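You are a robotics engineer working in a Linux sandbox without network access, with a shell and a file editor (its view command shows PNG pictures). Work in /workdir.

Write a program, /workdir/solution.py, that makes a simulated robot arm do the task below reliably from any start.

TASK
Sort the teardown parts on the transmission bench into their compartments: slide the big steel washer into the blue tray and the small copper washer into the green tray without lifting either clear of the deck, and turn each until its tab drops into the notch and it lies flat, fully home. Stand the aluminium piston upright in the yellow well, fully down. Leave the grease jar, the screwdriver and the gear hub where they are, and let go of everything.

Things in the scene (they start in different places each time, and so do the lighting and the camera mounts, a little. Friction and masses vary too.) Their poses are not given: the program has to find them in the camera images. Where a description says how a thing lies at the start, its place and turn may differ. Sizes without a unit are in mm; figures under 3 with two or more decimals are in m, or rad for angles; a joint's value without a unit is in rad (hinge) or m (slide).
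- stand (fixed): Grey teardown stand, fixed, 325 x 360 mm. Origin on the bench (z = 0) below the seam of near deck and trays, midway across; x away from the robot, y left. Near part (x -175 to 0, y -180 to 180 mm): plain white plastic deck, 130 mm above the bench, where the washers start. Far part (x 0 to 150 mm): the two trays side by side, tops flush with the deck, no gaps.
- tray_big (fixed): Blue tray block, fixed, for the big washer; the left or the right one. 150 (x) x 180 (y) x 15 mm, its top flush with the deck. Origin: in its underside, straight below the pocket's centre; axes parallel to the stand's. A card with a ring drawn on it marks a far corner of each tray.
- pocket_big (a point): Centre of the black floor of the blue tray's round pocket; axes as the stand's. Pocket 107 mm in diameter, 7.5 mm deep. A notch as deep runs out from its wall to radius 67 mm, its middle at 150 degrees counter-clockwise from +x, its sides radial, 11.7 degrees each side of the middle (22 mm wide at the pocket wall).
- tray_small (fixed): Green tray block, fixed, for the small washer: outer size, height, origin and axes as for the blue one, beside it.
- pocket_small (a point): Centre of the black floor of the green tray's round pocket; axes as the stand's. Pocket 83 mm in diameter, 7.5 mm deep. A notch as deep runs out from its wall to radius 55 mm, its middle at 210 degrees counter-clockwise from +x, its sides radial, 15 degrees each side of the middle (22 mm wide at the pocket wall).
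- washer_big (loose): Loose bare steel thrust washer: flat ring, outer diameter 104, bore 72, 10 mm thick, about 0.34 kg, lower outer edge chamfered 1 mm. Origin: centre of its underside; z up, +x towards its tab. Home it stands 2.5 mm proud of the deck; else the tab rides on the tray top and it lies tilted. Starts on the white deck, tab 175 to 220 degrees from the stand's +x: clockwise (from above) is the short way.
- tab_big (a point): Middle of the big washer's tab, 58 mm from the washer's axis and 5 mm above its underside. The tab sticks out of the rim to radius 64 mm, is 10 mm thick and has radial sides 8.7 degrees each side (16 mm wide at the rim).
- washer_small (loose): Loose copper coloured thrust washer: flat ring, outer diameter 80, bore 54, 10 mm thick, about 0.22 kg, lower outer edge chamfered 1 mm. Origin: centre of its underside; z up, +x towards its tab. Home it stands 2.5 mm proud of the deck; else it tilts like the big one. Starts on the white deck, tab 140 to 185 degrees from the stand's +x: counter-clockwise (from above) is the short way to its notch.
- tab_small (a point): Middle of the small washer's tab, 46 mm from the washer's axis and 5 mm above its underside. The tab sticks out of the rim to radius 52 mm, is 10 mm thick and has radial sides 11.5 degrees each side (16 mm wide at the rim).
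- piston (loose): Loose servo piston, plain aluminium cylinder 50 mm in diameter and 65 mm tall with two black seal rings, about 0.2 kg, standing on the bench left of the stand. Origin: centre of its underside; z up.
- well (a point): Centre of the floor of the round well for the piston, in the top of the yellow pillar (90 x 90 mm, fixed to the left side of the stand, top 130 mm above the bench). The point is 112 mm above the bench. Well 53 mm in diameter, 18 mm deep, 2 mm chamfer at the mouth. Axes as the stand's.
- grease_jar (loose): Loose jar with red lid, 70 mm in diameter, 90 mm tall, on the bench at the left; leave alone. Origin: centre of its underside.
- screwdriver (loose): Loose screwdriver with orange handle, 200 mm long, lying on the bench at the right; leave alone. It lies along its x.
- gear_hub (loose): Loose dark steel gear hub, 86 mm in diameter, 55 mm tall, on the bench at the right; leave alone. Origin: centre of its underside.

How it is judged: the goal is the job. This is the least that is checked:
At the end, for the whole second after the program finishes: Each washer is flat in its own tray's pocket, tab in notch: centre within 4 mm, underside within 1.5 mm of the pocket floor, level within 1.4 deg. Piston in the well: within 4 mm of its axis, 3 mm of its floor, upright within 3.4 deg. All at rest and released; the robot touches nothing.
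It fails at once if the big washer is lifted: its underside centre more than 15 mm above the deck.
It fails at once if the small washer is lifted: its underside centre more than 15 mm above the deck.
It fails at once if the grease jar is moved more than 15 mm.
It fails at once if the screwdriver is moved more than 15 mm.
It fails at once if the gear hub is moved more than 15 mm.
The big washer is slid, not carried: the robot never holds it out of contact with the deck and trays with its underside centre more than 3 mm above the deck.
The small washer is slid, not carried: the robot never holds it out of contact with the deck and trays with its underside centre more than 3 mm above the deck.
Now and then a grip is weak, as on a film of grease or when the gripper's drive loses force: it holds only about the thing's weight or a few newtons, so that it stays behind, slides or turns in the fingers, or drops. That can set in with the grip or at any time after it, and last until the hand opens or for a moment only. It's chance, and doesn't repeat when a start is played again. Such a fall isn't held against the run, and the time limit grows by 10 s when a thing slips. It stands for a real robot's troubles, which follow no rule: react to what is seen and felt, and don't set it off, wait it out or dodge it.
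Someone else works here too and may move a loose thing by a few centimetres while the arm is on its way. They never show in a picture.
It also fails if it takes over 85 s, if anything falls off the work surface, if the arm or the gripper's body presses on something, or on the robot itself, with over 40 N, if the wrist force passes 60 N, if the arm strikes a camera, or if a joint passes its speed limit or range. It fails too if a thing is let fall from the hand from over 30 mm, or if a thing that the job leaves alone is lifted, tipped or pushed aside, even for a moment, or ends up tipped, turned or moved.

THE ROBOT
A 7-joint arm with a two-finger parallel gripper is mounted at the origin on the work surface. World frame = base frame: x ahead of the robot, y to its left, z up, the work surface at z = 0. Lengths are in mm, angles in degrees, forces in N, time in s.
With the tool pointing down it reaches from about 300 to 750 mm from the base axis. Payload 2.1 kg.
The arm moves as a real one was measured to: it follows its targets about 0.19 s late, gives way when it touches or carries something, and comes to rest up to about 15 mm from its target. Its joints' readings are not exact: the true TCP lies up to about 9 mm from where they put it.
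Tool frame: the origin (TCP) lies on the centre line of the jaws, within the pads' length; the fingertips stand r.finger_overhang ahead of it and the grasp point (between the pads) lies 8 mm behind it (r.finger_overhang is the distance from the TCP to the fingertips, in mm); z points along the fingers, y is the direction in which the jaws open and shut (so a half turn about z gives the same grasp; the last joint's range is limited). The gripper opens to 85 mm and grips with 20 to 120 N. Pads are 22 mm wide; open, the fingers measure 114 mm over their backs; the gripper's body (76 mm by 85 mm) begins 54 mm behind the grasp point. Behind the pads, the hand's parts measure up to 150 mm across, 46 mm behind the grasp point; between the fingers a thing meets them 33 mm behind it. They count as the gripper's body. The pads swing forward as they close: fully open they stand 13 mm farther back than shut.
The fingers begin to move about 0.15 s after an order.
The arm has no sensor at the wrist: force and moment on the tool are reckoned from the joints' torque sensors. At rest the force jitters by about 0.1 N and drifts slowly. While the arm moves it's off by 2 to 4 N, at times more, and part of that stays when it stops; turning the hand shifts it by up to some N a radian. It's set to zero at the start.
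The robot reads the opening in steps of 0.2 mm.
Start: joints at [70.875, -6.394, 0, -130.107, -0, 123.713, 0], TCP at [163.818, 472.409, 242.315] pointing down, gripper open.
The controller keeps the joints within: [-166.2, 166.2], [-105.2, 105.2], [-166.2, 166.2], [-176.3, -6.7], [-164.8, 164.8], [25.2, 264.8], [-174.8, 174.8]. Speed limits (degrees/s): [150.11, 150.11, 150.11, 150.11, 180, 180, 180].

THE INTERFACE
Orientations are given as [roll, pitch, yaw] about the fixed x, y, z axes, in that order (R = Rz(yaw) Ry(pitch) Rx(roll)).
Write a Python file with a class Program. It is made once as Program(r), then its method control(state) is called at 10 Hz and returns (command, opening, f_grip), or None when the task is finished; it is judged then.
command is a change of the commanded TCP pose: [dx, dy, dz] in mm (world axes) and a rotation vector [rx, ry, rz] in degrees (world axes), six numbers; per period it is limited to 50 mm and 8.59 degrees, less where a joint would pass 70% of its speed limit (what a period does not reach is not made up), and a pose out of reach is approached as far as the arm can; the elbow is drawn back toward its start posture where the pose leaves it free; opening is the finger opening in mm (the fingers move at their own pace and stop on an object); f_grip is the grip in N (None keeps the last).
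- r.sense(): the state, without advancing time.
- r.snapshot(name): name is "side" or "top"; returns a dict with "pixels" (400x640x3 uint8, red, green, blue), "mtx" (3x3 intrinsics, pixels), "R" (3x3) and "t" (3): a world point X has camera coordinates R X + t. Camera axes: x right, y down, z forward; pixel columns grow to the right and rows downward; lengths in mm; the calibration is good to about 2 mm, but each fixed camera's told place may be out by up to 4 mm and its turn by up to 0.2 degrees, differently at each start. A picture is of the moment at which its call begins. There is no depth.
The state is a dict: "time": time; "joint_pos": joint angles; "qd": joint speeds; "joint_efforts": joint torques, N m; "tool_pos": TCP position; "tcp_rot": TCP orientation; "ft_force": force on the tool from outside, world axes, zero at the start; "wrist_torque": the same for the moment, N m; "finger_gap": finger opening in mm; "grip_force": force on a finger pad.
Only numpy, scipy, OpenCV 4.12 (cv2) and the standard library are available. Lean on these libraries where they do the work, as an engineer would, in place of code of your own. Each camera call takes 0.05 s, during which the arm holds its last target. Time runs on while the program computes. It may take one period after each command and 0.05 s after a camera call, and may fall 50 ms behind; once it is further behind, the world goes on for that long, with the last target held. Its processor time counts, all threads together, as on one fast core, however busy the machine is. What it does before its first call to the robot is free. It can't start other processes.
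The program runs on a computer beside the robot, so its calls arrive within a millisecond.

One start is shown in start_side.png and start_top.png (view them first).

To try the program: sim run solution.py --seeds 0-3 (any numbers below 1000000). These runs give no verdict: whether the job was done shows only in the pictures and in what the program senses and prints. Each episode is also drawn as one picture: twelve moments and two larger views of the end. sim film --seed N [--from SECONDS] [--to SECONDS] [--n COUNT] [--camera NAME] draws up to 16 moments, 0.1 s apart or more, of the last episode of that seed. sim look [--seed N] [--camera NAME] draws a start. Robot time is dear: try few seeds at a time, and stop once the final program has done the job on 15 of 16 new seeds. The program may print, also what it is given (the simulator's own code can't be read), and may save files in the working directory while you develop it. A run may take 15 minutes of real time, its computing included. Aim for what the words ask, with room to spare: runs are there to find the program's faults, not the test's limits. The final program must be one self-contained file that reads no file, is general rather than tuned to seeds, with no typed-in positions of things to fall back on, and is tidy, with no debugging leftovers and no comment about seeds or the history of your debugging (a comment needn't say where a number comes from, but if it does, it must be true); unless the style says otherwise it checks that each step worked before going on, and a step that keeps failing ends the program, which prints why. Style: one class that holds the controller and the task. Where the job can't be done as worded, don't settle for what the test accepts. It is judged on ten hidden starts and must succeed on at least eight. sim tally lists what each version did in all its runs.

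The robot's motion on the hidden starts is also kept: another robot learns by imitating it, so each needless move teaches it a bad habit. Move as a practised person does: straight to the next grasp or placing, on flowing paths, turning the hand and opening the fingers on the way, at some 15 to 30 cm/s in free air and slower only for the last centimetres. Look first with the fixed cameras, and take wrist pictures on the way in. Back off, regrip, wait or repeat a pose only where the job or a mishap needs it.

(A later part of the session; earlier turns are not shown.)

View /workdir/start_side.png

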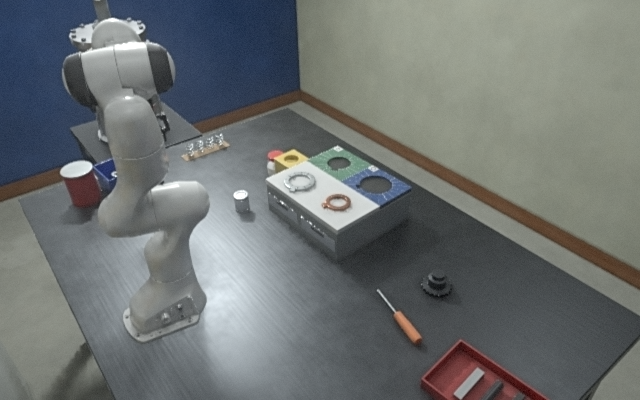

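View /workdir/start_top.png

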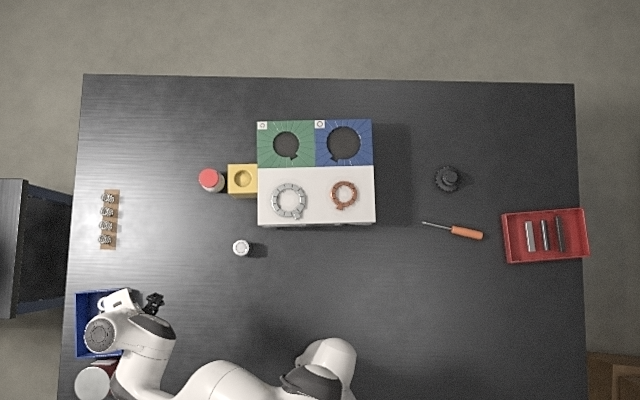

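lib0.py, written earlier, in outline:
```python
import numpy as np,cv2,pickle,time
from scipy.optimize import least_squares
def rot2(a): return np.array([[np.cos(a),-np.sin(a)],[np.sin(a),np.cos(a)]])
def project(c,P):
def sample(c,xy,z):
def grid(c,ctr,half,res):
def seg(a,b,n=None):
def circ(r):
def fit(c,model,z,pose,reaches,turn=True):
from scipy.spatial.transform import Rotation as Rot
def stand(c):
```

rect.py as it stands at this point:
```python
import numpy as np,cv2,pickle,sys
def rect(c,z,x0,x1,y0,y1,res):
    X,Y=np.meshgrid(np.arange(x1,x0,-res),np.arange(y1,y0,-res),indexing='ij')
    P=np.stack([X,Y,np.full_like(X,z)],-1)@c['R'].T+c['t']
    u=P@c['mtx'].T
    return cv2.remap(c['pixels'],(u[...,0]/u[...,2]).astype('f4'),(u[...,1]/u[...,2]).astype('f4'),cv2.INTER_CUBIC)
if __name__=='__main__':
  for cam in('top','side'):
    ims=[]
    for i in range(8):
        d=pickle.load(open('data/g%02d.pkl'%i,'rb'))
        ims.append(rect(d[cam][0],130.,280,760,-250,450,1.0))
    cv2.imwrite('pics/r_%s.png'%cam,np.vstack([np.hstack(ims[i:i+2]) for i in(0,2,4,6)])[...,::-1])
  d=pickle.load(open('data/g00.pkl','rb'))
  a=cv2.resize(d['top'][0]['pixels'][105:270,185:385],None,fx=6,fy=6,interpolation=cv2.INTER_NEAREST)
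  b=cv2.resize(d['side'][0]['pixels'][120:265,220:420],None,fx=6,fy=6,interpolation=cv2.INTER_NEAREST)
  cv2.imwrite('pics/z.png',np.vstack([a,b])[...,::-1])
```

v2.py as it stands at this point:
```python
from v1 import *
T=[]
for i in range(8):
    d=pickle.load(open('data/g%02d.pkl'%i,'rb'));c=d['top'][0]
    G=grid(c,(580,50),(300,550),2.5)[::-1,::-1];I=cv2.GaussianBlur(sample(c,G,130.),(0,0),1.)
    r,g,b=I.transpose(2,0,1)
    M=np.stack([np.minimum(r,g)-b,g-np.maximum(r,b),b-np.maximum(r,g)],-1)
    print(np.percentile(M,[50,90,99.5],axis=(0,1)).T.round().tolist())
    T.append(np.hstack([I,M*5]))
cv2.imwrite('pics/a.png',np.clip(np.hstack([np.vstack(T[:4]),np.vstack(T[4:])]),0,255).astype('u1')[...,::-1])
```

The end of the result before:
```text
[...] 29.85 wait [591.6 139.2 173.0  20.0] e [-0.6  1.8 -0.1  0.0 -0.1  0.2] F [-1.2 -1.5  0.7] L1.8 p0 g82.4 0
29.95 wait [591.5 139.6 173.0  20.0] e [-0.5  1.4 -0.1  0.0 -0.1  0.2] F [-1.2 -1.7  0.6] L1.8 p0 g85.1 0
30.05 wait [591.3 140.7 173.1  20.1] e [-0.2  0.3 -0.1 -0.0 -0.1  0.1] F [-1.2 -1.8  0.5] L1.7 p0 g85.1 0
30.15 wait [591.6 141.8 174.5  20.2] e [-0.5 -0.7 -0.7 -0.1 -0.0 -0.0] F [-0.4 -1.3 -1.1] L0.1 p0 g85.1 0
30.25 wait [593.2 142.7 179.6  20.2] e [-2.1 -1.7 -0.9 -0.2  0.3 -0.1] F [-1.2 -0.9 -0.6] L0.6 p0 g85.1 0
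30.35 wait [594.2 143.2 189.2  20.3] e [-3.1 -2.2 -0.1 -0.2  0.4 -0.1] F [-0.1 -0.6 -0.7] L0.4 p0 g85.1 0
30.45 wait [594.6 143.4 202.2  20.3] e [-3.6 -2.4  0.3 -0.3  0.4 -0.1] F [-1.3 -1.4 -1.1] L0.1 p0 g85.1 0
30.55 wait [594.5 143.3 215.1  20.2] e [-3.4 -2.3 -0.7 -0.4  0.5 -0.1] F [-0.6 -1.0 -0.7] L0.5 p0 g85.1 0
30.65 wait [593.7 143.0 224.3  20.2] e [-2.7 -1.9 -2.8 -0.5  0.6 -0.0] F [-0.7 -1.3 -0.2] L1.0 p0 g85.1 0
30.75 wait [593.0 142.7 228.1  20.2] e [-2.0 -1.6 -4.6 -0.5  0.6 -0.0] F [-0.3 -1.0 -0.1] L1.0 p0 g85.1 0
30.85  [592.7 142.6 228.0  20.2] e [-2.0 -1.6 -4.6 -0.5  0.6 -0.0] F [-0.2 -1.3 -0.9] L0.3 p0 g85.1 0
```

```bash
cd /workdir; cat > crops.py <<'E'
import pickle,numpy as np,cv2,sys
from lib0 import project
L,P=pickle.load(open(sys.argv[1],'rb'));ts=[float(a) for a in sys.argv[2:]]
print([(n[0],round(st['time'],1)) for n,st,p in P]);T=[]
for t in ts:
    n,st,c=min([p for p in P if p[0]=='side'],key=lambda p:abs(p[1]['time']-t));u=project(c,st['tool_pos']).astype(int)
    im=cv2.resize(c['pixels'][u[1]-35:u[1]+30,u[0]-32:u[0]+33],None,fx=7,fy=7,interpolation=cv2.INTER_CUBIC);im=(255*(im/255.)**.7).astype('u1');cv2.putText(im,'%.1f'%st['time'],(5,20),0,.7,(255,255,0),2);T.append(im)
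while len(T)%4:T.append(T[0]*0)
c=[p for p in P if p[0]=='top'][-1][2];from rect import rect
im=np.vstack([np.hstack(T[i:i+4]) for i in range(0,len(T),4)]);r=rect(c,135.,400,800,-380,530,.5)
cv2.imwrite('pics/a.png',np.vstack([im,r])[...,::-1])
E
python3 crops.py runs/5978_-771.pkl 2.6 4.5 16 17.9 23.3 23.6 24 31; sim film --seed 2 --from 6.5 --to 15.5 --n 4
```

View /workdir/pics/a.png

```text
[('t', 0.0), ('s', 0.1), ('t', 0.3), ('t', 0.7), ('t', 1.1), ('t', 1.4), ('t', 1.8), ('t', 2.1), ('s', 2.5), ('s', 4.5), ('s', 15.6), ('s', 15.9), ('s', 17.9), ('t', 21.8), ('t', 22.1), ('t', 22.5), ('s', 22.9), ('s', 23.2), ('s', 23.6), ('s', 23.9), ('t', 30.9), ('s', 30.9)]
picture: /workdir/pics/part_0_2.png
```

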